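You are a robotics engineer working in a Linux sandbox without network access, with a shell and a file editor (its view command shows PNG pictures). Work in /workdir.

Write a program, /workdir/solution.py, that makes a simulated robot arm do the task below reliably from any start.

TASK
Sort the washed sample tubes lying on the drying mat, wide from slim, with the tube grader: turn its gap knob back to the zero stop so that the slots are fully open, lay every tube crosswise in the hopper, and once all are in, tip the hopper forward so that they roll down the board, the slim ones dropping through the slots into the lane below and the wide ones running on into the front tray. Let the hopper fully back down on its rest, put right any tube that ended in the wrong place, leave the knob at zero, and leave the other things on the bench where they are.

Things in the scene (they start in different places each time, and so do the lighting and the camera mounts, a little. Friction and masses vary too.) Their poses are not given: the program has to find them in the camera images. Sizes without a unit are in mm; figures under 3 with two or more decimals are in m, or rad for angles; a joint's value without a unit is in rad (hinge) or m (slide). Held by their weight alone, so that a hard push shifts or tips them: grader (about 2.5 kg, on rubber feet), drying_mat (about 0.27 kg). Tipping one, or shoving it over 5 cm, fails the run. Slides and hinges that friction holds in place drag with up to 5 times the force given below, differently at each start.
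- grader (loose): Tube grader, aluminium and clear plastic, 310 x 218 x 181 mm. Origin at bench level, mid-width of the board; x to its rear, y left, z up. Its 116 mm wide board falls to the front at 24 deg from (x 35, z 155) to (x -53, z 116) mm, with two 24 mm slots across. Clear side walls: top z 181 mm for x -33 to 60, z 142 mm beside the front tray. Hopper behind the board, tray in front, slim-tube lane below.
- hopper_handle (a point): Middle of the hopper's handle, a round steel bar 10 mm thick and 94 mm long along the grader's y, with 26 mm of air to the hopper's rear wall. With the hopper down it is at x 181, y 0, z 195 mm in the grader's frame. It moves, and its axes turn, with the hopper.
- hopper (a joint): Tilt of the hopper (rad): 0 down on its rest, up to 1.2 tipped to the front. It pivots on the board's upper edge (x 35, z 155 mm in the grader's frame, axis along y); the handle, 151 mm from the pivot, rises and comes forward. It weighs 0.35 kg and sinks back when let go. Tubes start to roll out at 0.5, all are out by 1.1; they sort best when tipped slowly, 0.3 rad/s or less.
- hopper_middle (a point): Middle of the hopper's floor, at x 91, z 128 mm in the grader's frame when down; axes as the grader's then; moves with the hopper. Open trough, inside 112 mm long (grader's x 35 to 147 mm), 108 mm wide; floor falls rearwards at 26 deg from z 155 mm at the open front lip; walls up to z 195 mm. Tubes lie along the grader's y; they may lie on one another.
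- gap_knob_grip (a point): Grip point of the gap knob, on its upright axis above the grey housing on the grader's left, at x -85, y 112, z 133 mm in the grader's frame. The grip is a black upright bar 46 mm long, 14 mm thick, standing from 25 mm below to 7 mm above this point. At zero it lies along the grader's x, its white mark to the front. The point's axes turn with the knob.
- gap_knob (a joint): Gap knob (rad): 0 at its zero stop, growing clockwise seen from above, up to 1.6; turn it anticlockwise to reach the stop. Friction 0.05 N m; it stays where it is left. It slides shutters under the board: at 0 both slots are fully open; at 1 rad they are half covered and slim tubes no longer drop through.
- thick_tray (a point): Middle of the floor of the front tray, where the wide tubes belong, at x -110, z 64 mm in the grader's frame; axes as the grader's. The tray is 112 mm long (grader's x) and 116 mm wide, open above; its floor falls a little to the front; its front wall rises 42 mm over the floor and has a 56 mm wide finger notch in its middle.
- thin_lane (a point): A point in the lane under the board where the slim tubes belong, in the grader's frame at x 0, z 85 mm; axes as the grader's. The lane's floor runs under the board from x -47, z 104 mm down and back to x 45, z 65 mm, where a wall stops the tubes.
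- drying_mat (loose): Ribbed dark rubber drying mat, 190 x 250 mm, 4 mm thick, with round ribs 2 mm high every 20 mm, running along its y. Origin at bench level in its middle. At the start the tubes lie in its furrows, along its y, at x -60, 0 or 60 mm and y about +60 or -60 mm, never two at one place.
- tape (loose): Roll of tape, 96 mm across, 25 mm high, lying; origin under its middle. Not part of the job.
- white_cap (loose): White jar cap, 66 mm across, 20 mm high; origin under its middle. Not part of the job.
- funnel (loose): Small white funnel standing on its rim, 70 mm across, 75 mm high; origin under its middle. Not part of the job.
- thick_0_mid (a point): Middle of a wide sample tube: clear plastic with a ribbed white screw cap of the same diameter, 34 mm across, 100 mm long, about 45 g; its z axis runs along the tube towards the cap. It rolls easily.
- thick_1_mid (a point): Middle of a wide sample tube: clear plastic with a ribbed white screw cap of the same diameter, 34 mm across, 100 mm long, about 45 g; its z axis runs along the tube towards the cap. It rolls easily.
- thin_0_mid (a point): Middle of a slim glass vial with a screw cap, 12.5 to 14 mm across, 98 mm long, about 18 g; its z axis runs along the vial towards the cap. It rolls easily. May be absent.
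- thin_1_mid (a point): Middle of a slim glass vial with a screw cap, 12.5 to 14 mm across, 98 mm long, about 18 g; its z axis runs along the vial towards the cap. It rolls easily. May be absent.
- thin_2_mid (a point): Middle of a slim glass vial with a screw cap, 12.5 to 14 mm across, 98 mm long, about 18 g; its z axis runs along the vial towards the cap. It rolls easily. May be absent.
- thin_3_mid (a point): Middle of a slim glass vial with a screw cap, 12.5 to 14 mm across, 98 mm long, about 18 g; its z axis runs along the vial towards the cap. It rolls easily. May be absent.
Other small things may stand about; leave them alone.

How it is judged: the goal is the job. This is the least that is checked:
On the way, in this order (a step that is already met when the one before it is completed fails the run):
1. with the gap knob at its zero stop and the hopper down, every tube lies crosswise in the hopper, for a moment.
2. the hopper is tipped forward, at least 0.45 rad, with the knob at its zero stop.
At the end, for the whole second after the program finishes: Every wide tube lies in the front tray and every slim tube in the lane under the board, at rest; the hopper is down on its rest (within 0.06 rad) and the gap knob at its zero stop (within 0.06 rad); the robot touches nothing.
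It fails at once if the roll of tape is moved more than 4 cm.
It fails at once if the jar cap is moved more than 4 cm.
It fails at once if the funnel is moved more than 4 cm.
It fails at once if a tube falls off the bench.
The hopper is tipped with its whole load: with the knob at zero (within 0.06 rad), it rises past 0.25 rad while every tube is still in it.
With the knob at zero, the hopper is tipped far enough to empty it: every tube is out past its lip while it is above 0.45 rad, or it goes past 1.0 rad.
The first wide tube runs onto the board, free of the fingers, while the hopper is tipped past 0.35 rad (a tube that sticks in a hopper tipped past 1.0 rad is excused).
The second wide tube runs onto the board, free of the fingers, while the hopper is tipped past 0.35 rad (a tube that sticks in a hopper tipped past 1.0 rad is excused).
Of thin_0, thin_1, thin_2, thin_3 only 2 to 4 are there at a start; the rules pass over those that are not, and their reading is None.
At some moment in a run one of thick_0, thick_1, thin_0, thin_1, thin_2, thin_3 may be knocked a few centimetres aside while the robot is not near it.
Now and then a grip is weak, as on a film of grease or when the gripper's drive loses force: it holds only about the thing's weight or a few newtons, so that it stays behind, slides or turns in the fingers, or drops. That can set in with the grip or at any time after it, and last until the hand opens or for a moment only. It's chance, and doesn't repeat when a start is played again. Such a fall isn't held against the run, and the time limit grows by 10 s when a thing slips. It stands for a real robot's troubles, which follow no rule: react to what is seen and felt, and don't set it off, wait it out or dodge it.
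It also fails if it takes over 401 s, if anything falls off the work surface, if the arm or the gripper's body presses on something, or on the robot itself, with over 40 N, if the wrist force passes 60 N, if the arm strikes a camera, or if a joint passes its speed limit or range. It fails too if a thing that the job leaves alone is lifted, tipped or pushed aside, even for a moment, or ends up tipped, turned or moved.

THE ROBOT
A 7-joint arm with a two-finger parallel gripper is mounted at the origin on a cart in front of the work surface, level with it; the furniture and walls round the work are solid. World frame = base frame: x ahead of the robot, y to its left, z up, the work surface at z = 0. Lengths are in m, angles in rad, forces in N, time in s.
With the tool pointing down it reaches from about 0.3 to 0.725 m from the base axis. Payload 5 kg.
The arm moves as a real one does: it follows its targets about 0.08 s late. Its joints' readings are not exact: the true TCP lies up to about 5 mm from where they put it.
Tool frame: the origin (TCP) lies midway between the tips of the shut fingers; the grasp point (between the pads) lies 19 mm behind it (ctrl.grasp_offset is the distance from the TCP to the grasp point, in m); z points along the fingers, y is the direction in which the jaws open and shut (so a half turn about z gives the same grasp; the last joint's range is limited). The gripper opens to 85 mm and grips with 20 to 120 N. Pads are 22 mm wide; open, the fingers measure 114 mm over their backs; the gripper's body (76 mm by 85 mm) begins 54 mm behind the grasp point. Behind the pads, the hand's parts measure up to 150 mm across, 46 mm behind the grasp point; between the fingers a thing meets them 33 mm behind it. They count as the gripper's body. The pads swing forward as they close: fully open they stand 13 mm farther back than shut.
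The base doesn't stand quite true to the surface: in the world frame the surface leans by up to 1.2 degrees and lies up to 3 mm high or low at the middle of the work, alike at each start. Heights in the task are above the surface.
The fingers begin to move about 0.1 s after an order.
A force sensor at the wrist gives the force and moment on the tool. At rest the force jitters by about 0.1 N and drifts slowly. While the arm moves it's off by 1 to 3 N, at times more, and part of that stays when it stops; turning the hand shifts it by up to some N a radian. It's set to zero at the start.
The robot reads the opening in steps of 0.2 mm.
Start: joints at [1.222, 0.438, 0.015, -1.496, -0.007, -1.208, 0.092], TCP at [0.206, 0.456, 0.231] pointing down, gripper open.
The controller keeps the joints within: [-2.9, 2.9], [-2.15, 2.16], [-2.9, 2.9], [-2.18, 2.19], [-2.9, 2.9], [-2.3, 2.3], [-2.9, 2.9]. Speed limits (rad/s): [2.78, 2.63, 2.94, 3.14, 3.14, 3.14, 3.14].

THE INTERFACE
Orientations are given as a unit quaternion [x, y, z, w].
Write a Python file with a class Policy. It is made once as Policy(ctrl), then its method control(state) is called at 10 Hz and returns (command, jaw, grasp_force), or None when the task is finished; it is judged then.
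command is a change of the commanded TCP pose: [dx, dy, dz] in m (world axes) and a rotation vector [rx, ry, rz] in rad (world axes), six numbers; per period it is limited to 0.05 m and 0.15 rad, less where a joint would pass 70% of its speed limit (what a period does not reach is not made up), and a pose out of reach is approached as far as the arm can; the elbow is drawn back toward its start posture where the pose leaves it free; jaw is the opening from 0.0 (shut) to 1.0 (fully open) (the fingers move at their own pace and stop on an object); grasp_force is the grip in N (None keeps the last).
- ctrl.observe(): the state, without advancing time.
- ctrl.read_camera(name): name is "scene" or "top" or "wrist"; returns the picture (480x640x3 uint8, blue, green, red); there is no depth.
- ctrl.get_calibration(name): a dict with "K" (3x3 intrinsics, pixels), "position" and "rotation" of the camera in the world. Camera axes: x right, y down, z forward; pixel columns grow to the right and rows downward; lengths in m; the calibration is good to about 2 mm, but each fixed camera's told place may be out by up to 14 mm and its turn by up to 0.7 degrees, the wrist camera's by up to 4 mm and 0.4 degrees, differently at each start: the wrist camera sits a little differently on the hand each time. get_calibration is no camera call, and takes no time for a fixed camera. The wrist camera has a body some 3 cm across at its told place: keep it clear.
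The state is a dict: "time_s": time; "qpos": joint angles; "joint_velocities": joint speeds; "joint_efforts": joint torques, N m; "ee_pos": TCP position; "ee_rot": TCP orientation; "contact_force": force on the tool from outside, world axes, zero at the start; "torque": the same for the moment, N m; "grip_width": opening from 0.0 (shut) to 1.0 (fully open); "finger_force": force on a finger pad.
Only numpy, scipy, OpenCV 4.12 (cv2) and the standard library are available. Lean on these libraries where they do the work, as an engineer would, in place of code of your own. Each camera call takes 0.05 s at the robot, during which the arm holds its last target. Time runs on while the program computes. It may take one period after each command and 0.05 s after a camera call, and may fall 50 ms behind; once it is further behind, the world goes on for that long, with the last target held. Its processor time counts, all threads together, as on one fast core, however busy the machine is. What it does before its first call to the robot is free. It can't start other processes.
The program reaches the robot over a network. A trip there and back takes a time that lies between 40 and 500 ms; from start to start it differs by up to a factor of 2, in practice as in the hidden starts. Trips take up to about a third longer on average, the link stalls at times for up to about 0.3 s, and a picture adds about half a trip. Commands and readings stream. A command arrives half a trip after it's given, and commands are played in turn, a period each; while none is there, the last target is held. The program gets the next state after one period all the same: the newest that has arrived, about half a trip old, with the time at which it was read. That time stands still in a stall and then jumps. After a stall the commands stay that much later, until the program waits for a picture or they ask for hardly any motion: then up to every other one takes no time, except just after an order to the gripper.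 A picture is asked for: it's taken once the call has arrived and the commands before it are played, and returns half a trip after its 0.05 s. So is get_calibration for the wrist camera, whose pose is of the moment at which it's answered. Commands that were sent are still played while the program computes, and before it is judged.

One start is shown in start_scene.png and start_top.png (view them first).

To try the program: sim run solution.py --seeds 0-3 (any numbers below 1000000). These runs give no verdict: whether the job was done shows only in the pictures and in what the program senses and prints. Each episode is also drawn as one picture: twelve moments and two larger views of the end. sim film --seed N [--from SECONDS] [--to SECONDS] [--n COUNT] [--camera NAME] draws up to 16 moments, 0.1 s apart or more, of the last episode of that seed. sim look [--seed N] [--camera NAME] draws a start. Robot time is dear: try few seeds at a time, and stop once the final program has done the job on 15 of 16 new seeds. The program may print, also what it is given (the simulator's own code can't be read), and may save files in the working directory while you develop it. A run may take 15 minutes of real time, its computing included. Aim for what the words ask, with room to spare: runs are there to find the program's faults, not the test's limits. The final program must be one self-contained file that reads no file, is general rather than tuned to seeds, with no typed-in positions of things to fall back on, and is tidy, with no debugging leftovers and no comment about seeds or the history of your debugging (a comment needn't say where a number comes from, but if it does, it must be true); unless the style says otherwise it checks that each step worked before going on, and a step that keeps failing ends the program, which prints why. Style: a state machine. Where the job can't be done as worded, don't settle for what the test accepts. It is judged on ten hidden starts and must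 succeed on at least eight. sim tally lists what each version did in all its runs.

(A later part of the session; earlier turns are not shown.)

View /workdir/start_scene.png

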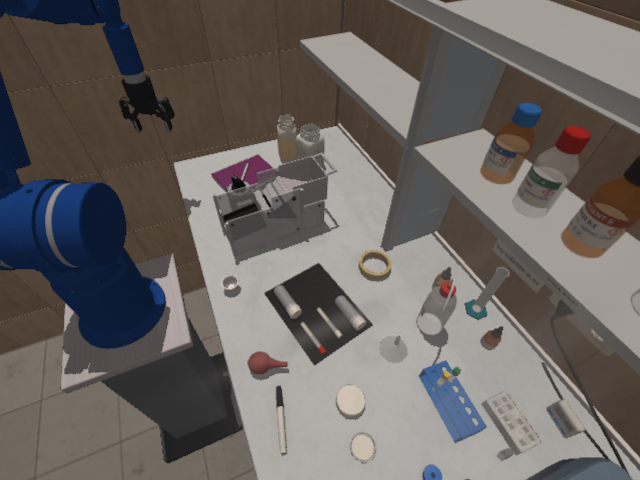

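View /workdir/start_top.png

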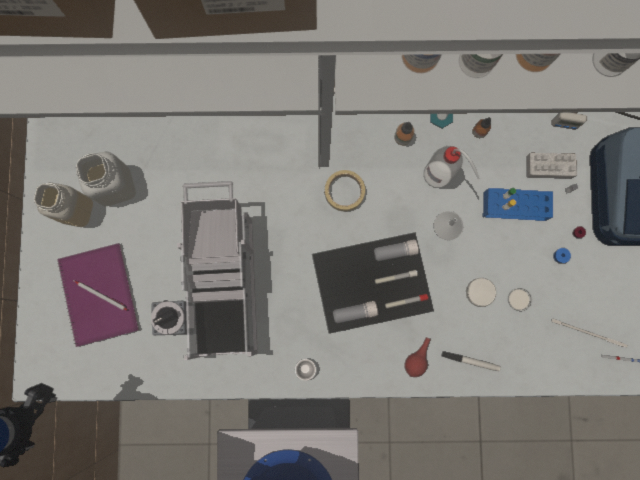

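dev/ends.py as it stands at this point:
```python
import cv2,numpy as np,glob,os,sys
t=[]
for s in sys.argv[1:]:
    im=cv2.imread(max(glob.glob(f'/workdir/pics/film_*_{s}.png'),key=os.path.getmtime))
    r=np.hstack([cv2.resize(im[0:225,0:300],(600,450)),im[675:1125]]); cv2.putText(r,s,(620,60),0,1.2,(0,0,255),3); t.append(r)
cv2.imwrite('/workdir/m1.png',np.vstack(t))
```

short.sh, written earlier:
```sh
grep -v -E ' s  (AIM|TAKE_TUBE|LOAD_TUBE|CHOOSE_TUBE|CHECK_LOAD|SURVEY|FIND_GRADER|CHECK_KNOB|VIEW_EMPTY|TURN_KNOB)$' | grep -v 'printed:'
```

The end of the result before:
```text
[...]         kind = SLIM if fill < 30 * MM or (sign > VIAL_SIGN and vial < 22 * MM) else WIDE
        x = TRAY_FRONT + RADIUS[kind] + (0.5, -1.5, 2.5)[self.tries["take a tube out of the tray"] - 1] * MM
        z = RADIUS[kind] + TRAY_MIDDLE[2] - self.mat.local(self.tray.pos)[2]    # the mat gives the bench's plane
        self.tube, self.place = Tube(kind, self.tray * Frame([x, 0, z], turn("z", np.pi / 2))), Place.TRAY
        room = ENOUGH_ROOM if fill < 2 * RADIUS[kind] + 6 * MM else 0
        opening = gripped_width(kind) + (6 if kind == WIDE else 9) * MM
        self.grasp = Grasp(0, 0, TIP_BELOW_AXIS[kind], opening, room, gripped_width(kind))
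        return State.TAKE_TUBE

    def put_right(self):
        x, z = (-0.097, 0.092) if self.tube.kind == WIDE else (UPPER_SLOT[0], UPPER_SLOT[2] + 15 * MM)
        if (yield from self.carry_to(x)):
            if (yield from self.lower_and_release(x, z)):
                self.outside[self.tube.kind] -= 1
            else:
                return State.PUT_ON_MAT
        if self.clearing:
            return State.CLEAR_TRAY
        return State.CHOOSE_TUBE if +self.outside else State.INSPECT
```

```bash
cd /workdir; cp dev/vision.py dev/vision_v4.py; cp dev/policy.py dev/policy_v4.py; cat dev/short.sh; sim run solution.py --seeds 46 | tee dev/o_46b.txt | sh dev/short.sh; python3 dev/ends.py 46
```

```text
grep -v -E ' s  (AIM|TAKE_TUBE|LOAD_TUBE|CHOOSE_TUBE|CHECK_LOAD|SURVEY|FIND_GRADER|CHECK_KNOB|VIEW_EMPTY|TURN_KNOB)$' | grep -v 'printed:'
seed 46: ran (204.1 s, 4.61 s of it while the program computed)
  peaks (forces smoothed over 0.04 s; joint_speed as a share of its limit): {'wrist_N': 19.54, 'joint_speed': 0.38}
       0.2 s  2 wide and 2 slim tubes
      10.1 s  knob seen at 0.75 rad
      22.0 s  knob seen at 0.01 rad, stop felt
      96.8 s  SEARCH_BENCH
     139.1 s  PUT_ON_MAT
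     173.3 s  TIP_HOPPER
     198.0 s  INSPECT
     202.6 s  done: the tubes are sorted
seed 46 drawn, picture: /workdir/pics/film_52_46.png
1 run
```

View /workdir/m1.png

```bash
cd /workdir; sim run solution.py --seeds 49-52 | tee dev/o_49.txt | sh dev/short.sh
```

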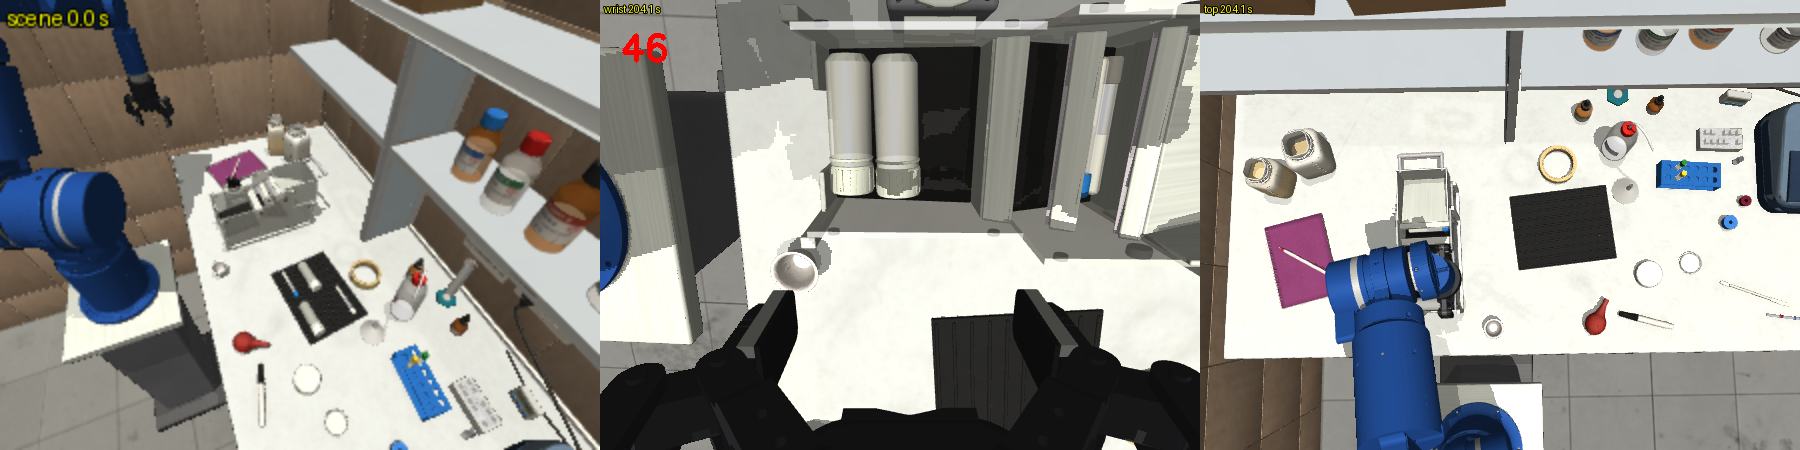

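```text
seed 49: ran (152.67 s, 4.26 s of it while the program computed)
  peaks (forces smoothed over 0.04 s; joint_speed as a share of its limit): {'wrist_N': 19.18, 'joint_speed': 0.38}
       0.2 s  2 wide and 2 slim tubes
       9.7 s  knob seen at 1.21 rad
      22.6 s  knob seen at 0.01 rad, stop felt
     120.1 s  TIP_HOPPER
     145.0 s  INSPECT
     151.2 s  done: the tubes are sorted
seed 50: ran (170.62 s, 4.19 s of it while the program computed)
  peaks (forces smoothed over 0.04 s; joint_speed as a share of its limit): {'wrist_N': 20.52, 'joint_speed': 0.38}
       0.1 s  2 wide and 2 slim tubes
      10.6 s  knob seen at 0.89 rad
      23.7 s  knob seen at -0.01 rad, stop felt
     134.7 s  TIP_HOPPER
     160.6 s  INSPECT
     169.1 s  done: the tubes are sorted
seed 51: ran (97.56 s, 6.63 s of it while the program computed)
  peaks (forces smoothed over 0.04 s; joint_speed as a share of its limit): {'wrist_N': 16.91, 'joint_speed': 0.38}
       0.1 s  2 wide and 2 slim tubes
      10.7 s  knob seen at 0.80 rad
      23.0 s  knob seen at 0.03 rad, stop felt
      95.7 s  giving up in AIM: could not pick up a tube in 6 tries
seed 52: ran (315.8 s, 8.24 s of it while the program computed)
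  peaks (forces smoothed over 0.04 s; joint_speed as a share of its limit): {'wrist_N': 47.14, 'joint_speed': 0.38}
       0.4 s  2 wide and 3 slim tubes
      11.7 s  knob seen at 0.83 rad
      24.6 s  knob seen at -0.01 rad, stop felt
     131.9 s  SEARCH_BENCH
     145.7 s  SLIDE_TUBE
     160.8 s  SEARCH_BENCH
     180.2 s  SEARCH_BENCH
     199.3 s  SEARCH_BENCH
     234.5 s  PUT_ON_MAT
     283.5 s  TIP_HOPPER
     309.0 s  INSPECT
     314.2 s  done: the tubes are sorted
seed 49 drawn, picture: /workdir/pics/film_56_49.png
seed 50 drawn, picture: /workdir/pics/film_56_50.png
seed 51 drawn, picture: /workdir/pics/film_56_51.png
seed 52 drawn, picture: /workdir/pics/film_56_52.png
4 run
```

```bash
cd /workdir; awk '/^seed 51: ran/,/^seed 52: ran/' dev/o_49.txt; awk '/^seed 52: ran/,/drawn/' dev/o_49.txt; python3 dev/ends.py 49 50 51 52; cat dev/tail.py
```

View /workdir/m1.png

```text
seed 51: ran (97.56 s, 6.63 s of it while the program computed)
  peaks (forces smoothed over 0.04 s; joint_speed as a share of its limit): {'wrist_N': 16.91, 'joint_speed': 0.38}
  printed:
       0.1 s  SURVEY
       0.1 s  2 wide and 2 slim tubes
       0.1 s  FIND_GRADER
       6.5 s  CHECK_KNOB
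      10.7 s  knob seen at 0.80 rad
      10.7 s  TURN_KNOB
      20.3 s  CHECK_KNOB
      23.0 s  knob seen at 0.03 rad, stop felt
      23.0 s  VIEW_EMPTY
      27.6 s  CHOOSE_TUBE
      30.5 s  AIM
      33.5 s  TAKE_TUBE
      39.8 s  LOAD_TUBE
      48.5 s  CHECK_LOAD
      50.6 s  CHOOSE_TUBE
      53.6 s  AIM
      56.6 s  CHOOSE_TUBE
      60.6 s  AIM
      63.5 s  CHOOSE_TUBE
      67.4 s  AIM
      70.3 s  CHOOSE_TUBE
      74.3 s  AIM
      77.4 s  CHOOSE_TUBE
      81.4 s  AIM
      84.4 s  CHOOSE_TUBE
      88.4 s  AIM
      91.4 s  CHOOSE_TUBE
      95.7 s  AIM
      95.7 s  giving up in AIM: could not pick up a tube in 6 tries
seed 52: ran (315.8 s, 8.24 s of it while the program computed)
seed 52: ran (315.8 s, 8.24 s of it while the program computed)
  peaks (forces smoothed over 0.04 s; joint_speed as a share of its limit): {'wrist_N': 47.14, 'joint_speed': 0.38}
  printed:
       0.4 s  SURVEY
       0.4 s  2 wide and 3 slim tubes
       0.4 s  FIND_GRADER
       7.1 s  CHECK_KNOB
      11.7 s  knob seen at 0.83 rad
      11.7 s  TURN_KNOB
      21.6 s  CHECK_KNOB
      24.6 s  knob seen at -0.01 rad, stop felt
      24.6 s  VIEW_EMPTY
      29.5 s  CHOOSE_TUBE
      32.9 s  AIM
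      36.3 s  TAKE_TUBE
      43.1 s  LOAD_TUBE
      52.3 s  CHECK_LOAD
      54.7 s  CHOOSE_TUBE
      58.0 s  AIM
      61.3 s  TAKE_TUBE
      68.1 s  LOAD_TUBE
      77.4 s  CHECK_LOAD
      79.7 s  CHOOSE_TUBE
      83.1 s  AIM
      86.1 s  TAKE_TUBE
      92.5 s  LOAD_TUBE
     101.8 s  CHECK_LOAD
     104.1 s  CHOOSE_TUBE
     107.3 s  AIM
     110.9 s  TAKE_TUBE
     117.2 s  LOAD_TUBE
     126.4 s  CHECK_LOAD
     128.7 s  CHOOSE_TUBE
     131.9 s  SEARCH_BENCH
     140.7 s  AIM
     145.7 s  SLIDE_TUBE
     154.2 s  CHOOSE_TUBE
     160.8 s  SEARCH_BENCH
     169.8 s  AIM
     174.5 s  CHOOSE_TUBE
     180.2 s  SEARCH_BENCH
     189.2 s  AIM
     193.4 s  CHOOSE_TUBE
     199.3 s  SEARCH_BENCH
     208.3 s  AIM
     213.3 s  TAKE_TUBE
     234.5 s  PUT_ON_MAT
     241.6 s  CHOOSE_TUBE
     245.4 s  AIM
     248.4 s  TAKE_TUBE
     268.7 s  LOAD_TUBE
     277.9 s  CHECK_LOAD
     280.3 s  CHOOSE_TUBE
     283.5 s  TIP_HOPPER
     309.0 s  INSPECT
     314.2 s  done: the tubes are sorted
seed 49 drawn, picture: /workdir/pics/film_56_49.png

# ---- development logging
import pickle, zlib
np.set_printoptions(precision=2, suppress=True, linewidth=200)
_Policy = Policy
class Policy(_Policy):
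    def __init__(self, ctrl):
        super().__init__(ctrl)
        self.log = dict(views=[], trace=[]); self.cur = ''
        for name in ('wrist_view', 'top_view'):
            def wrapped(*a, f=getattr(self.arm, name)):
                v = f(*a)
                self.log['views'].append(dict(t=self.arm.state['time_s'], state=self.cur, image=v.image, K=v.K, cam=(v.camera.pos, v.camera.rot), usable=np.packbits(v.usable), tool=(self.arm.tool.pos, self.arm.tool.rot), width=self.arm.width, name=a, grader=self.grader and (self.grader.pos, self.grader.rot), mat=self.mat and (self.mat.pos, self.mat.rot), kind=self.tube and self.tube.kind))
                return v
            setattr(self.arm, name, wrapped)
    def report(self, text):
        if text.isupper():
            self.cur = text
            if text in ('AIM', 'TAKE_TUBE', 'LOAD_TUBE', 'CHOOSE_TUBE', 'CHECK_LOAD', 'SURVEY', 'FIND_GRADER', 'CHECK_KNOB', 'VIEW_EMPTY'): return
        super().report(text)
    def save(self, say=1):
        name = '%08x' % zlib.crc32(self.log['views'][0]['image'].tobytes())
        if say or len(self.log['trace']) == 100: print('log', name)
        pickle.dump(self.log, open(f'/workdir/dev/data/{name}.pkl', 'wb'))
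    def control(self, st):
        self.log['trace'].append((self.cur, st['time_s'], *st['ee_pos'], *self.arm.pose, *st['contact_force'], *st['torque'], st['grip_width'] * 85, st['finger_force'], *st['qpos']))
        try:
            out = super().control(st)
        except Exception:
            import traceback; print(traceback.format_exc()); out = None
        if len(self.log['trace']) % 100 == 0: self.save(0)
        if out is None or (st['time_s'] > 395 and not hasattr(self, 'saved')): self.saved = 1; self.save()
        return out
```

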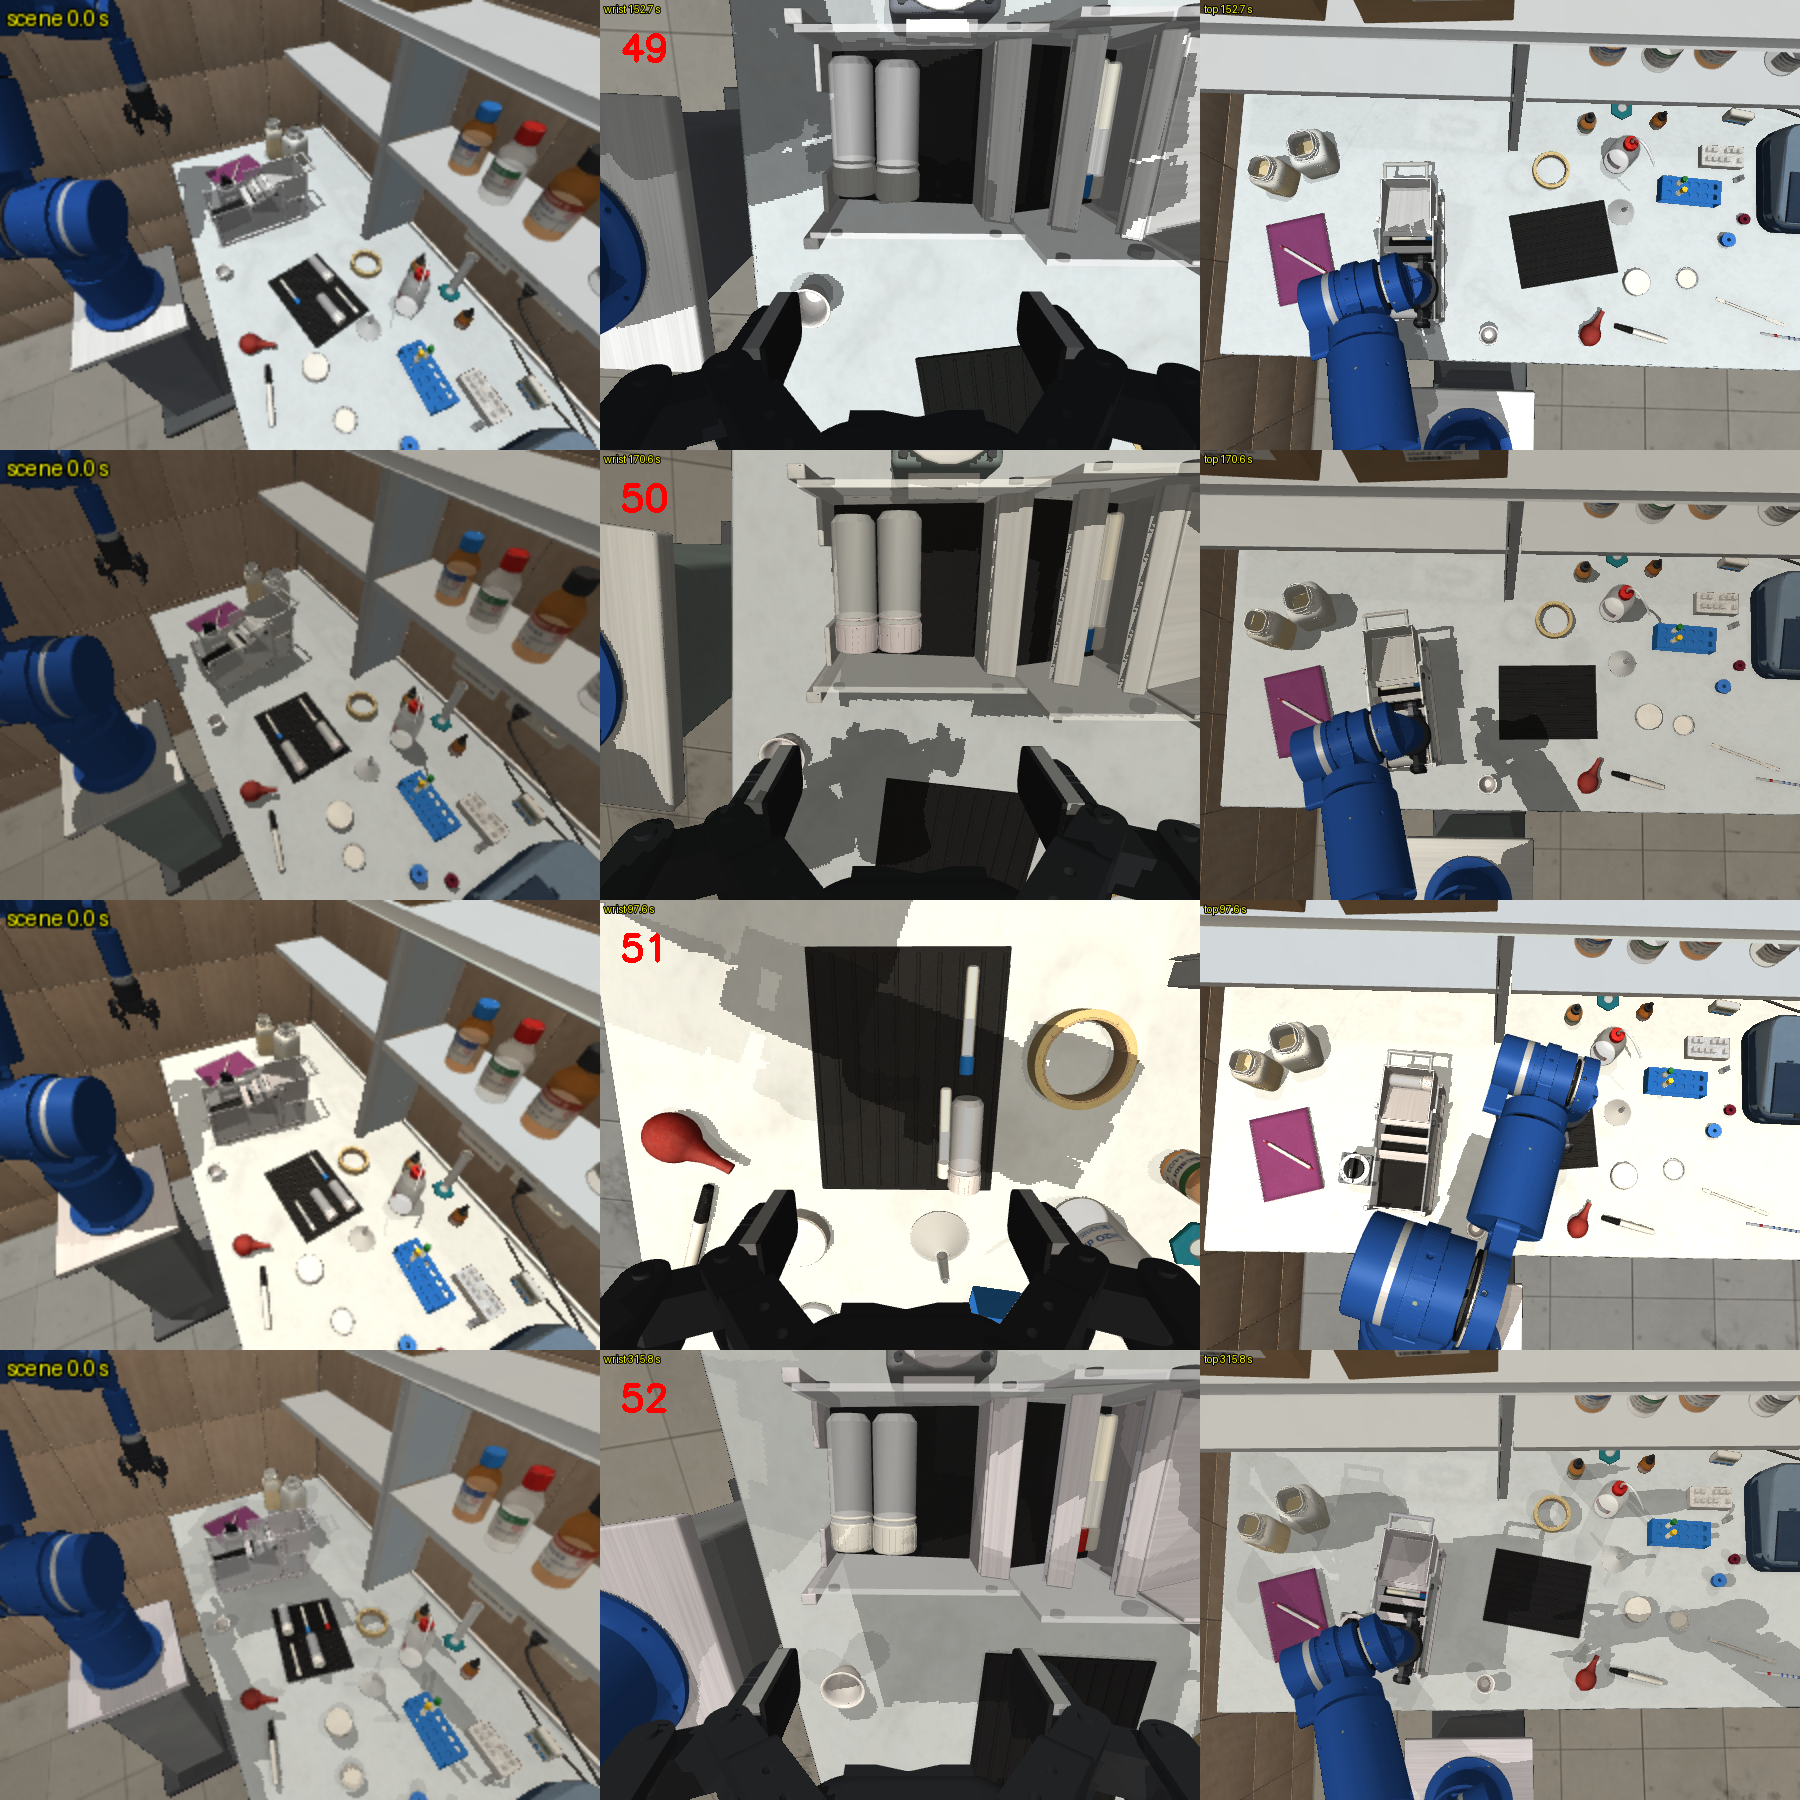

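```bash
cd /workdir/dev; cat vision.py policy.py tail.py > run2.py; cd ..; sim run dev/run2.py --seeds 51-52 | tee dev/o_51l.txt; cat dev/lg.py
```

```bash
cd /workdir/dev; sed -n 1,560p vision.py
```

```text
seed 51: ran (98.02 s, 6.61 s of it while the program computed)
  peaks (forces smoothed over 0.04 s; joint_speed as a share of its limit): {'wrist_N': 16.9, 'joint_speed': 0.38}
  printed:
       0.1 s  2 wide and 2 slim tubes
      10.6 s  knob seen at 0.80 rad
      10.6 s  TURN_KNOB
    log 40239fb4
      23.1 s  knob seen at 0.01 rad, stop felt
      96.1 s  giving up in AIM: could not pick up a tube in 6 tries
    log 40239fb4
seed 52: stopped at 177.92 s: the arm or the gripper's body pressed on something with over 40 N (arm wrist1 on shelf_left_c1) (177.92 s, 5.27 s of it while the program computed)
  peaks (forces smoothed over 0.04 s; joint_speed as a share of its limit): {'wrist_N': 57.02, 'joint_speed': 0.38}
  printed:
       0.4 s  2 wide and 3 slim tubes
      11.7 s  knob seen at 0.83 rad
      11.7 s  TURN_KNOB
    log 4a896121
      24.7 s  knob seen at -0.00 rad, stop felt
     131.4 s  SEARCH_BENCH
     144.8 s  SLIDE_TUBE
     162.1 s  SEARCH_BENCH
seed 51 drawn, picture: /workdir/pics/film_58_51.png
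seed 52 drawn, picture: /workdir/pics/film_58_52.png
2 run
import sys,pickle,numpy as np,cv2
from mont import mont
from vision import *
np.set_printoptions(precision=1,suppress=True,linewidth=200)
def load(n): return pickle.load(open(f'/workdir/dev/data/{n}.pkl','rb'))
def view(d):
    v=View(d['image'],d['K'],Frame(*d['cam']));v.usable=np.unpackbits(d['usable']).reshape(480,640);return v
def draw(im,v,E,col=(0,0,255)):
    for a,b in zip(v.project(E.a),v.project(E.b)): cv2.line(im,tuple((a*16).astype(int)),tuple((b*16).astype(int)),col,1,cv2.LINE_AA,4)
def show(f): return np.r_[f.pos*1000,Rotation.from_matrix(f.rot).as_euler('ZYX')*1000]
if __name__=='__main__':
    L=load(sys.argv[1])
    if sys.argv[2]=='l':
        print([(i,round(d['t']),d['state']) for i,d in enumerate(L['views'])])
    if sys.argv[2]=='v':
        ims=[]
        for i in sys.argv[3:]:
            d=L['views'][int(i)];im=d['image'].copy()
            cv2.drawContours(im,cv2.findContours(1-view(d).usable,cv2.RETR_LIST,cv2.CHAIN_APPROX_NONE)[0],-1,(0,120,0))
            cv2.putText(im,f"{i} {d['t']:.0f} {d['state']}",(5,20),0,.6,(0,0,255),2);ims.append(im)
        mont(ims,'/workdir/m1.png',3 if len(ims)>4 else 2)
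    if sys.argv[2]=='t':
        a,b=map(float,sys.argv[3:5]);k=int(sys.argv[5]) if len(sys.argv)>5 else 1
        for r in [r for r in L['trace'] if a<=r[1]<=b][::k]:
            r=np.delete(np.array(r[1:]),9) if len(r)>25 else np.array(r[1:]);print('%.1f'%r[0],r[1:4]*1000,'err',(r[1:4]-r[4:7])*1000,'yaw %.2f lean %.2f'%tuple(r[7:9]),'F',r[9:12],'T',np.round(r[12:15]*10,1),'w',r[15:17])
```

```text
"""Sort sample tubes with the tube grader.

The top camera finds the grader and the mat roughly; everything the hand touches is then measured
with the wrist camera by fitting edge models. Policy is a state machine: each state is a generator
that yields one command per period and returns the next state. Lengths are in m, angles in rad.
"""
from collections import Counter, namedtuple
from enum import Enum, auto
from itertools import product

import cv2
import numpy as np
from scipy.ndimage import map_coordinates
from scipy.optimize import least_squares
from scipy.spatial.transform import Rotation

MM = 1e-3
PERIOD = 0.1

# Gripper.
MAX_OPENING = 85 * MM
PAD_HALF_WIDTH = 11 * MM
PAD_SWING = 13 * MM
TIP_THICKNESS = 8 * MM
REACH = (0.28, 0.80)
UPRIGHT_REACH = 0.715

# Tubes and mat.
WIDE, SLIM = "wide", "slim"
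RADIUS = {WIDE: 17 * MM, SLIM: 6.7 * MM}
BODY_RADIUS = {WIDE: 16.5 * MM, SLIM: 6 * MM}
HALF_LENGTH = {WIDE: 50 * MM, SLIM: 49.5 * MM}
MAT_HALF = np.array([95, 125]) * MM
MAT_TOP = 4 * MM
CLUTTER_HEIGHT = 20 * MM
DARK_LEVEL = 80
ALL_YAWS = np.radians(np.arange(0, 180, 5))
CROSSWISE = np.radians(np.arange(78, 103, 4))

# Grader, in its own frame.
KNOB = np.array([-85, 112, 133]) * MM
KNOB_TOP = 140 * MM
PIVOT = np.array([35, 0, 155]) * MM
HANDLE = np.array([181, 0, 195]) * MM
HOPPER_REAR = 147 * MM
HOPPER_SLOPE = np.radians(26)
BOARD_MIDDLE = np.array([-9, 0, 135.5]) * MM
BOARD_SLOPE = np.radians(24)
UPPER_SLOT = np.array([9.5, 0, 143.5]) * MM
TRAY_MIDDLE = np.array([-110, 0, 64]) * MM
TRAY_SLOPE = np.radians(9)
TRAY_FRONT = -53 * MM


# ---------------------------------------------------------------- geometry

def turn(axis, angle):
    return Rotation.from_euler(axis, angle).as_matrix()


def unit(v):
    return v / np.linalg.norm(v, axis=-1, keepdims=True)


def wrap(angle, period=2 * np.pi):
    return (angle + period / 2) % period - period / 2


def box(low, high):
    return np.array(list(product(*zip(low, high))), float)


class Frame:
    """A rigid transform from local to outer coordinates."""

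    def __init__(self, pos=(0, 0, 0), rot=np.eye(3)):
        self.pos, self.rot = np.array(pos, float), rot

    def __call__(self, points):
        return np.asarray(points) @ self.rot.T + self.pos

    def __mul__(self, other):
        return Frame(self(other.pos), self.rot @ other.rot)

    def local(self, points):
        return (np.asarray(points) - self.pos) @ self.rot

    def inverse(self):
        return Frame(self.local(np.zeros(3)), self.rot.T)

    def moved(self, step):
        """This frame shifted by step[:3] and turned by step[3:], both in its own axes."""
        return self * Frame(step[:3], cv2.Rodrigues(np.array(step[3:], float))[0])

    @property
    def yaw(self):
        return np.arctan2(self.rot[1, 0], self.rot[0, 0])


def quat_frame(pos, quat):
    return Frame(pos, Rotation.from_quat(quat).as_matrix())


class View:
    """A picture with the pose of the camera that took it."""

    def __init__(self, image, intrinsics, camera):
        self.image, self.K, self.camera = image, intrinsics, camera
        self.gray = image.max(axis=2).astype(np.float32)
        self.usable = np.ones(self.gray.shape, np.uint8)

    def project(self, points):
        p = self.camera.local(points)
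        return p[..., :2] / p[..., 2:] * np.diag(self.K)[:2] + self.K[:2, 2]

    def lift(self, pixels, height):
        """World points at the given height that are seen at these pixels."""
        rays = np.c_[(pixels - self.K[:2, 2]) / np.diag(self.K)[:2], np.ones(len(pixels))]
        rays = rays @ self.camera.rot.T
        return self.camera.pos + rays * (height - self.camera.pos[2]) / rays[:, 2:]

    def sample(self, pixels, image=None):
        image = self.gray if image is None else image
        return map_coordinates(image, [pixels[..., 1], pixels[..., 0]], order=1, mode="nearest")

    def sees(self, pixels):
        return map_coordinates(self.usable, [pixels[..., 1], pixels[..., 0]], order=0) > 0

    def covered(self, points):
        """Mask of the pixels inside the convex hull of world points."""
        hull = cv2.convexHull(np.rint(self.project(points)).astype(np.int32))
        return cv2.fillConvexPoly(np.zeros_like(self.usable), hull, 1)

    def rectify(self, plane, half, image):
        """The image on a frame's xy plane at 1 mm a pixel: columns along x, rows along y."""
        to_camera = self.camera.inverse() * plane
        corner = to_camera([-half[0], -half[1], 0])
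        homography = self.K @ np.c_[to_camera.rot[:, :2] * MM, corner]
        size = tuple(int(round(2 * h / MM)) + 1 for h in half)
        return cv2.warpPerspective(image, homography, size, flags=cv2.INTER_LINEAR | cv2.WARP_INVERSE_MAP)


# ---------------------------------------------------------------- edge models

# Short straight pieces from a to b. A piece of width 0 is a step that is brighter towards `side`;
# any other is a bright strip of that width.
Edges = namedtuple("Edges", "a b side width")


def line(a, b, side, pieces, width=0):
    """Edge pieces along a line given in mm."""
    points = np.linspace(a, b, pieces + 1) * MM
    return Edges(points[:-1], points[1:], np.tile(np.array(side, float), (pieces, 1)),
                 np.full(pieces, width * MM))


def dial_circle(radius, height, outward):
    """Edge pieces round the knob's axis, in mm; outward is +1 if the outside is brighter."""
    angles = np.arange(16) * np.pi / 8
    radial = np.c_[np.cos(angles), np.sin(angles), 0 * angles]
    along = np.cross([0, 0, 2.5 * MM], radial)
    middle = np.r_[KNOB[:2], height * MM] + radial * radius * MM
    return Edges(middle - along, middle + along, radial * outward, np.zeros(16))


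def join(*parts):
    return Edges(*map(np.concatenate, zip(*parts)))


def placed(edges, frame):
    return Edges(frame(edges.a), frame(edges.b), edges.side @ frame.rot.T, edges.width)


DIAL_EDGES = join(dial_circle(23.7, 106.5, 1), dial_circle(35.2, 101, -1))
RIM_EDGES = join(line((148.5, -40, 195), (148.5, 40, 195), (1, 0, 0), 5, 3),
                 *[line((42, s * 55.5, 195), (144, s * 55.5, 195), (0, 1, 0), 6, 3) for s in (1, -1)])
BODY_EDGES = join(
    DIAL_EDGES,
    line((-166, -52, 54.5), (-166, 52, 54.5), (-1, 0, 0), 6),
    line((-55.4, -50, 113.5), (-55.4, 50, 113.5), (1, 0, 0), 6),
    *[line((-160, s * 58, 55), (-80, s * 58, 67), (0, s, 0), 4) for s in (1, -1)],
    *[line((-160, s * 60, 142), (-45, s * 60, 142), (0, 1, 0), 6, 4.5) for s in (1, -1)],
    *[line((-30, s * 60, 181), (30, s * 60, 181), (0, 1, 0), 4, 4.5) for s in (1, -1)])
GRADER_EDGES = join(BODY_EDGES, RIM_EDGES)
MAT_EDGES = join(*[line((s * 95, -120, 4), (s * 95, 120, 4), (s, 0, 0), 12) for s in (1, -1)],
                 *[line((-90, s * 125, 4), (90, s * 125, 4), (0, s, 0), 9) for s in (1, -1)])
# Outline of the fully open pads in the tool frame, as the wrist camera sees it.
PAD_EDGES = join(*[part for s in (1, -1) for part in (
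    line((7, s * 42.5, -19), (-6, s * 42.5, -19), (0, -s, 0), 4),
    line((-11, s * 42.5, -25), (-11, s * 42.5, -45), (0, -s, 0), 4),
    line((9, s * 43.2, -19), (9, s * 47.5, -19), (0, 0, 1), 2))])


def edge_normals(view, edges):
    """Pixel ends of each piece, its normal towards `side`, and pixels per metre that way."""
    a, b = view.project(edges.a), view.project(edges.b)
    middle = (edges.a + edges.b) / 2
    normal = unit(b - a) @ [[0, 1], [-1, 0]]
    scale = ((view.project(middle + edges.side * MM) - view.project(middle)) * normal).sum(1) / MM
    return a, b, normal * np.sign(scale)[:, None], np.abs(scale)


def measure_edges(view, edges, reach, contrast=12, signed=True):
    """Search `reach` pixels either side of each piece: which were found, where, and their normals."""
    a, b, normal, scale = edge_normals(view, edges)
    shifts = np.arange(-reach, reach + 0.1, 0.25)
    along = np.linspace(a, b, 7, axis=1)

    def rise(offset):
        across = normal[:, None] * (shifts + offset[:, None])[..., None]
        spots = along[:, None] + across[:, :, None]
        step = normal[:, None, None]
        return (view.sample(spots + step) - view.sample(spots - step)).mean(2)

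    half = scale * edges.width / 2
    score = rise(-half)
    if half.any():
        fall = -rise(half)
        score = np.where(half[:, None] > 0, (score + fall) * (np.minimum(score, fall) > 2), score)
    if not signed:
        score = np.abs(score)
    best = score.argmax(1)
    spots = (a + b) / 2 + normal * shifts[best, None]
    found = (score.max(1) > contrast) & (best > 0) & (best < len(shifts) - 1) & view.sees(spots)
    return found, spots, normal


def fit_edges(view, model, frame, freedom, reaches, **options):
    """Move a frame until model(frame) lies on the picture's edges.

    freedom is the expected error along and about each of the frame's axes (0 holds it fixed).
    Returns the frame and, for each piece, whether an edge was found on it.
    """
    freedom = np.array(freedom, float)
    x = np.zeros(6)

    def misfit(x):
        edges = model(frame.moved(x * freedom))
        return ((view.project((edges.a + edges.b) / 2) - spots) * normal).sum(1)

    for reach in reaches:
        found, spots, normal = measure_edges(view, model(frame.moved(x * freedom)), reach, **options)
        x = least_squares(lambda x: np.r_[misfit(x)[found], 0.5 * x], x, loss="cauchy",
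                          f_scale=reach / 4, max_nfev=12).x
    return frame.moved(x * freedom), found & (np.abs(misfit(x)) < 1.2)


def fit_rigid(view, edges, frame, freedom, reaches):
    frame, on_edge = fit_edges(view, lambda f: placed(edges, f), frame, freedom, reaches)
    return frame, on_edge.mean()


def search_level_pose(view, edges, frame, span, step, yaws, blur):
    """Try level shifts and turns of a frame; return the best score and frame by its step edges."""
    edges = Edges(*(part[edges.width == 0] for part in edges))
    smooth = cv2.GaussianBlur(np.log(view.gray + 25), (0, 0), blur)
    slope = np.dstack(np.gradient(smooth)[::-1]) * blur
    grid = np.arange(-span, span + step / 2, step)
    shifts = np.array([(x, y, 0) for x in grid for y in grid])
    centre = frame(((edges.a + edges.b) / 2).mean(0))
    best = (-np.inf, frame)
    for yaw in yaws:
        trial = Frame(centre, turn("z", yaw)) * Frame(-centre) * frame
        world = placed(edges, trial)
        normal = edge_normals(view, world)[2]
        pixels = view.project((world.a + world.b) / 2 + shifts[:, None])
        u, v = np.clip(np.rint(pixels), 0, np.array(smooth.shape[::-1]) - 1).astype(int).transpose(2, 0, 1)
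        scores = np.clip((slope[v, u] * normal).sum(2), -0.25, 0.25).mean(1)
        if scores.max() > best[0]:
            best = (scores.max(), Frame(trial.pos + shifts[scores.argmax()], trial.rot))
    return best


def locate(view, edges, guess):
    """Full pose of a thing in a wrist picture from a guess good to a few cm, and the share that fits."""
    _, frame = search_level_pose(view, edges, guess, 42 * MM, 3 * MM, np.radians(np.arange(-9, 10, 1.5)), 3)
    return fit_rigid(view, edges, frame, (5 * MM, 5 * MM, 8 * MM, 0.015, 0.015, 0.03), (8, 5, 3, 2))


# ---------------------------------------------------------------- finding things

def dark_level(top):
    return 0.42 * np.percentile(top.gray, 70)


def dark_patches(view, height):
    """Dark rectangles within the arm's reach: (frame with y along the longer side, size)."""
    dark = (view.gray < dark_level(view)).astype(np.uint8)
    for contour in cv2.findContours(cv2.morphologyEx(dark, cv2.MORPH_OPEN, np.ones((3, 3))),
                                    cv2.RETR_EXTERNAL, cv2.CHAIN_APPROX_NONE)[0]:
        outline = view.lift(contour[:, 0].astype(float), height)[:, :2]
        centre, size, degrees = cv2.minAreaRect((outline / MM).astype(np.float32))
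        centre = np.array(centre) * MM
        if REACH[0] < np.hypot(*centre) < UPRIGHT_REACH and centre[0] > 0:
            yaw = wrap(np.radians(degrees + 90 * (size[0] > size[1])), np.pi)
            yield Frame([*centre, 0], turn("z", yaw)), np.sort(size) * MM


def find_mat(top):
    fits = [(np.abs(size - 2 * MAT_HALF).max(), frame) for frame, size in dark_patches(top, MAT_TOP)]
    error, frame = min(fits, key=lambda fit: fit[0], default=(np.inf, None))
    if error > 0.05:
        return None
    return fit_rigid(top, MAT_EDGES, frame, (3 * MM, 3 * MM, 0, 0, 0, 0.03), (4, 2))[0]


def rough_grader(top):
    """The grader, from its dark tray floor and the dial beside it."""
    best = (0.06, None)
    for patch, size in dark_patches(top, TRAY_MIDDLE[2]):
        if size[0] > 0.06 and size[1] < 0.17:
            for quarter in range(4):
                guess = patch * Frame(rot=turn("z", quarter * np.pi / 2)) * Frame([-TRAY_MIDDLE[0], 0, 0])
                fit = search_level_pose(top, BODY_EDGES, guess, 24 * MM, 2 * MM,
                                        np.radians(np.arange(-10, 11, 2)), 1.2)
                best = max(best, fit, key=lambda f: f[0])
    return best[1]


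def read_knob(view, grader):
    """The knob's angle from the white mark on its grip, or None if the mark isn't seen."""
    def mark(frame):
        return placed(line((-19, 0, 0), (-5, 0, 0), (0, 1, 0), 5, 2.6), frame)

    def pose(angle):
        return grader * Frame([*KNOB[:2], KNOB_TOP], turn("z", -angle))

    def contrast(angle):
        strips = np.linspace([(-17, y, 0) for y in (-4, 0, 4)], [(-6, y, 0) for y in (-4, 0, 4)], 12) * MM
        left, middle, right = view.sample(view.project(pose(angle)(strips))).T
        return np.percentile(middle - np.maximum(left, right), 25)

    angle = max(np.arange(-0.3, 1.9, 0.03), key=contrast)
    if contrast(angle) < 25:
        return None
    frame, _ = fit_edges(view, mark, pose(angle), (0, 0.3 * MM, 0, 0, 0, 0.2), (3, 2))
    return -(grader.inverse() * frame).yaw


# A tube's frame has its origin in the tube's middle and x along the tube.
Tube = namedtuple("Tube", "kind frame")


def tube_sides(view, kind, frame):
    """Edge pieces along both sides of a tube's silhouette."""
    across = np.cross(unit(frame.local(view.camera.pos) * [0, 1, 1]), [1, 0, 0]) * BODY_RADIUS[kind] / MM
    return placed(join(*[line(s * across - [42, 0, 0], s * across + [42, 0, 0], -s * unit(across), 6)
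                         for s in (1, -1)]), frame)


def end_contrast(view, tube, shifts):
    """For each lengthwise shift of a tube, how well its +x and -x ends stand out from a dark ground."""
    radius, half = RADIUS[tube.kind], HALF_LENGTH[tube.kind]
    eye = tube.frame.local(view.camera.pos)
    up = unit(eye * [0, 1, 1])
    strip = np.outer(np.linspace(-0.3, 0.3, 5) * radius, np.cross(up, [1, 0, 0]))

    def step(end, height):
        """The fall in brightness past an end, at a share of the radius towards the camera, and the level outside."""
        rim = strip + up * height * radius
        inner, outer = (view.sample(view.project(tube.frame(rim + np.outer(shifts + end * x, [1, 0, 0])[:, None])))
                        .mean(1) for x in (half - 1.2 * MM, half + 1.2 * MM))
        return np.log((inner + 15) / (outer + 15)).clip(0), outer

    def contrast(end):
        face_shows = end * eye[0] > half
        outline, ground = step(end, -0.7 if face_shows else 0.85)
        # A shaded end face has a second edge on its near side, which must not be taken for the outline.
        return (outline + 0.7 * face_shows * step(end, 0.7)[0]) * (ground < DARK_LEVEL)

    return np.array([contrast(1), contrast(-1)])


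def fit_tube(view, tube, dark):
    """Refine a lying tube's place and heading; None if its outline isn't there."""
    def sides(frame):
        return tube_sides(view, tube.kind, frame)

    options = {} if dark else {"signed": False, "contrast": 5}
    frame, _ = fit_edges(view, sides, tube.frame, (0, 3 * MM, 0, 0, 0, 0.08), (6, 5) if dark else (3,), **options)
    if measure_edges(view, sides(frame), 4, **options)[0].sum() < 7:
        return None
    shifts = np.arange(-14, 14, 0.25) * MM
    ends = end_contrast(view, Tube(tube.kind, frame), shifts).sum(0)
    if dark and ends.max() > 0.4:
        frame = frame * Frame([shifts[ends.argmax()], 0, 0])
    return Tube(tube.kind, frame)


def shifted(image, dx, dy):
    return np.roll(image, (-int(round(dy)), -int(round(dx))), (0, 1))


def bar_edges(flat, dark):
    """Evidence, up to 1, for a bar's low-y side, high-y side, low-x end and high-x end at each pixel.

    On a dark ground the bar must be the brighter; on a light ground any faint edge counts.
    """
    across, along = shifted(flat, 0, 2) - shifted(flat, 0, -2), shifted(flat, 2, 0) - shifted(flat, -2, 0)
    if dark:
        return [np.clip(2 * step, -1, 1) for step in (across, -across, along, -along)]
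    across, along = np.abs(cv2.blur(across, (7, 1))).max(2), np.abs(cv2.blur(along, (1, 5))).max(2)
    side, end = (np.clip((a - 0.7 * b) / 0.07, 0, 1) for a, b in ((across, along), (along, across)))
    return side, side, end, end


def tube_candidates(view, surface, half, kind, yaws, dark):
    """(score, tube) wherever a bar of a tube's size lies on a surface, within `half` of its origin."""
    radius, length = BODY_RADIUS[kind] / MM, int(HALF_LENGTH[kind] / MM)
    level = np.log((view.gray if dark else view.image.astype(np.float32)) + 25)
    usable = view.usable & view.covered(surface(box([-half[0], -half[1], 0], [*half, 0]))) if dark else view.usable
    found = []
    for yaw in yaws:
        plane = surface * Frame([0, 0, RADIUS[kind]], turn("z", yaw))
        extent = np.round(np.abs(turn("z", yaw)[:2, :2]).T @ half / MM + [length + 6, radius + 6]) * MM
        seen = cv2.erode(view.rectify(plane, extent, usable), np.ones((5, 5)))
        low, high, first, last = (edge * seen for edge in bar_edges(view.rectify(plane, extent, level), dark))
        low, high = (cv2.dilate(cv2.blur(side, (2 * length - 9, 1)), np.ones((3, 1))) for side in (low, high))
        first, last = (cv2.dilate(cv2.blur(end, (1, int(radius) | 1)), np.ones((1, 7))) for end in (first, last))
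        score = cv2.GaussianBlur(0.75 * np.minimum(shifted(low, 0, -radius), shifted(high, 0, radius))
                                 + 0.125 * (shifted(first, -length - 1, 0) + shifted(last, length + 1, 0)), (0, 0), 1)
        peaks = (score == cv2.dilate(score, np.ones((9, 41)))) & (score > (0.4 if dark else 0.55))
        for row, col in np.argwhere(peaks):
            frame = plane * Frame([col * MM - extent[0], row * MM - extent[1], 0])
            if (np.abs(surface.local(frame.pos)[:2]) <= half).all():
                found.append((score[row, col], Tube(kind, frame)))
    return found


def axis_points(tube, share=1.0):
    return tube.frame(np.outer(np.linspace(-share, share, 21) * HALF_LENGTH[tube.kind], [1, 0, 0]))


def level_distance(points, others):
    return np.linalg.norm(points[:, None, :2] - others[:, :2], axis=2).min()


def overlap(first, second):
    distance = level_distance(axis_points(first, 0.6), axis_points(second, 0.6))
    return distance < max(RADIUS[first.kind], RADIUS[second.kind]) + 2 * MM


def find_tubes(view, surface, half, kinds=(WIDE, SLIM), yaws=ALL_YAWS, dark=True):
    """The tubes that lie on a surface within `half` of its origin, the clearest first."""
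    candidates = [c for kind in kinds for c in tube_candidates(view, surface, np.array(half), kind, yaws, dark)]
    tubes = []
    for _, tube in sorted(candidates, key=lambda c: -c[0]):
        if not any(overlap(tube, other) for other in tubes):
            tube = fit_tube(view, tube, dark)
            if tube is not None:
                tubes.append(tube)
    return tubes


# A patch's frame has x along its longer side.
Patch = namedtuple("Patch", "frame length area")


def changes(before, after, region, height, threshold, speck, gap):
    """Patches of `region` that differ between two pictures, the largest first.

    Differences thinner than `speck` pixels are dropped and gaps narrower than `gap` are bridged.
    """
    first, second = (cv2.GaussianBlur(view.image.astype(np.float32), (0, 0), 1) + 20 for view in (before, after))
    ratio = np.log(second / first)
    ratio = np.abs(ratio - np.median(ratio[region > 0], axis=0)).max(2)
    mask = cv2.morphologyEx((ratio > threshold).astype(np.uint8) & region, cv2.MORPH_OPEN, np.ones((speck, speck)))
    mask = cv2.morphologyEx(mask, cv2.MORPH_CLOSE, np.ones((gap, gap)))
    patches = []
    for contour in cv2.findContours(mask, cv2.RETR_EXTERNAL, cv2.CHAIN_APPROX_SIMPLE)[0]:
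        outline = (after.lift(contour[:, 0].astype(float), height)[:, :2] / MM).astype(np.float32)
        centre, size, degrees = cv2.minAreaRect(outline)
        yaw = np.radians(degrees + 90 * (size[1] > size[0]))
        frame = Frame([*np.multiply(centre, MM), height], turn("z", yaw))
        patches.append(Patch(frame, max(size) * MM, cv2.contourArea(outline) * MM ** 2))
    return sorted(patches, key=lambda patch: -patch.area)


def mat_mask(view, mat, margin):
    return view.covered(mat(box([*(-MAT_HALF - margin), 0], [*(MAT_HALF + margin), MAT_TOP])))


def coloured_things(view, margin):
    """Mask, grown by a margin, of coloured things longer than any coloured part of a vial, such as the tape."""
    white = np.median(view.image[view.gray >= np.percentile(view.gray, 70)], axis=0)
    image = cv2.blur(view.image, (3, 3)) * (white.mean() / white)
    coloured = (np.ptp(image, axis=2) > 0.13 * (image.max(2) + 30)).astype(np.uint8)
    _, labels, stats, _ = cv2.connectedComponentsWithStats(coloured)
    pixel = view.camera.pos[2] / view.K[0, 0]
    large = stats[:, [cv2.CC_STAT_WIDTH, cv2.CC_STAT_HEIGHT]].max(1) * pixel > 65 * MM
    size = 2 * round(margin / pixel) + 1
    return cv2.dilate(coloured & large[labels], cv2.getStructuringElement(cv2.MORPH_ELLIPSE, (size, size)))


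def new_on_bench(first, top, mats, grader):
    """Patches beside the grader that are new since the first top picture, taking the mat as empty.

    mats holds the mat's pose in each picture. Coloured things are left out, as a tube may have nudged them.
    """
    dark = dark_level(first)
    before = cv2.inpaint(first.image, coloured_things(first, 8 * MM), 3, cv2.INPAINT_TELEA)
    before, after = (np.maximum(image, np.uint8(dark)) for image in (before, top.image))
    inner = mat_mask(top, mats[0], -3 * MM) & mat_mask(top, mats[1], -3 * MM)
    outer = mat_mask(top, mats[0], 4 * MM) | mat_mask(top, mats[1], 4 * MM)
    before[inner > 0] = dark
    body, housing = box((-0.175, -0.075, 0), (0.195, 0.075, 0.2)), box((-0.13, 0.06, 0), (-0.04, 0.16, 0.145))
    hidden = top.covered(grader(body)) | top.covered(grader(housing)) | coloured_things(top, 5 * MM)
    return changes(View(before, top.K, top.camera), View(after, top.K, top.camera),
                   1 - ((outer - inner) | hidden), 0.01, 0.06, 1, 7)


def mask_points(view, mask, height):
    return view.lift(np.argwhere(mask)[:, ::-1].astype(float), height)


def pale_outlines(top, mat):
    """Points on the outlines of the uncoloured things that stand round the mat, from the top picture."""
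    smooth = cv2.GaussianBlur(np.log(top.image.astype(np.float32) + 20), (0, 0), 1)
    slope = np.hypot(*np.gradient(smooth, axis=(0, 1))).max(2)
    left_out = mat_mask(top, mat, 10 * MM) | coloured_things(top, 35 * MM)
    return mask_points(top, (slope > 0.035) & (left_out == 0), CLUTTER_HEIGHT)


def stray_tube(top, patch, kinds):
    """The tube, of one of these kinds, that a new patch on the bench stands for."""
    kind = next(kind for kind in ((WIDE, SLIM) if patch.area > 2400 * MM ** 2 else (SLIM, WIDE)) if kind in kinds)
    ground = patch.frame * Frame([0, 0, -patch.frame.pos[2]])
    if patch.area > 6000 * MM ** 2 or patch.length > 0.135:
        # The patch also takes in something that the tube has nudged.
        for tube in find_tubes(top, ground, [patch.length / 2 - 0.02] * 2, [kind], dark=False):
            return tube
    return Tube(kind, ground * Frame([0, 0, RADIUS[kind]]))


def tray_fill(view, tray, height):
    """How far back from the front wall the tray is filled, judged at a height over its dark floor."""
    half = (0.06, 0.02)
    bright = view.rectify(tray * Frame([-0.025, 0, height]), half, view.gray).mean(0) > DARK_LEVEL
    return np.flatnonzero(np.r_[True, bright]).max() * MM - half[0] - 0.025 - TRAY_FRONT


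def vial_sign(view, tray, fill):
    """The strongest step in yellowness along the tubes in the tray, and its distance from the front wall.

    A vial is cream for half its length, and that shows even through a wide tube lying on it.
    """
    flat = view.rectify(tray * Frame([0, 0, RADIUS[SLIM]]), (-TRAY_FRONT, 0.018), view.image).astype(np.float32)
    blue, green, red = cv2.split(cv2.blur(flat, (5, 5)) + 20)
    yellow = np.log((red + green) / (2 * blue))
    bright = np.minimum(green[6:], green[:-6]) > DARK_LEVEL + 40
    steps = (np.abs(yellow[6:] - yellow[:-6]) * bright).max(0)[:max(round(fill / MM), 0) + 1]
    return steps.max(), steps.argmax() * MM
```

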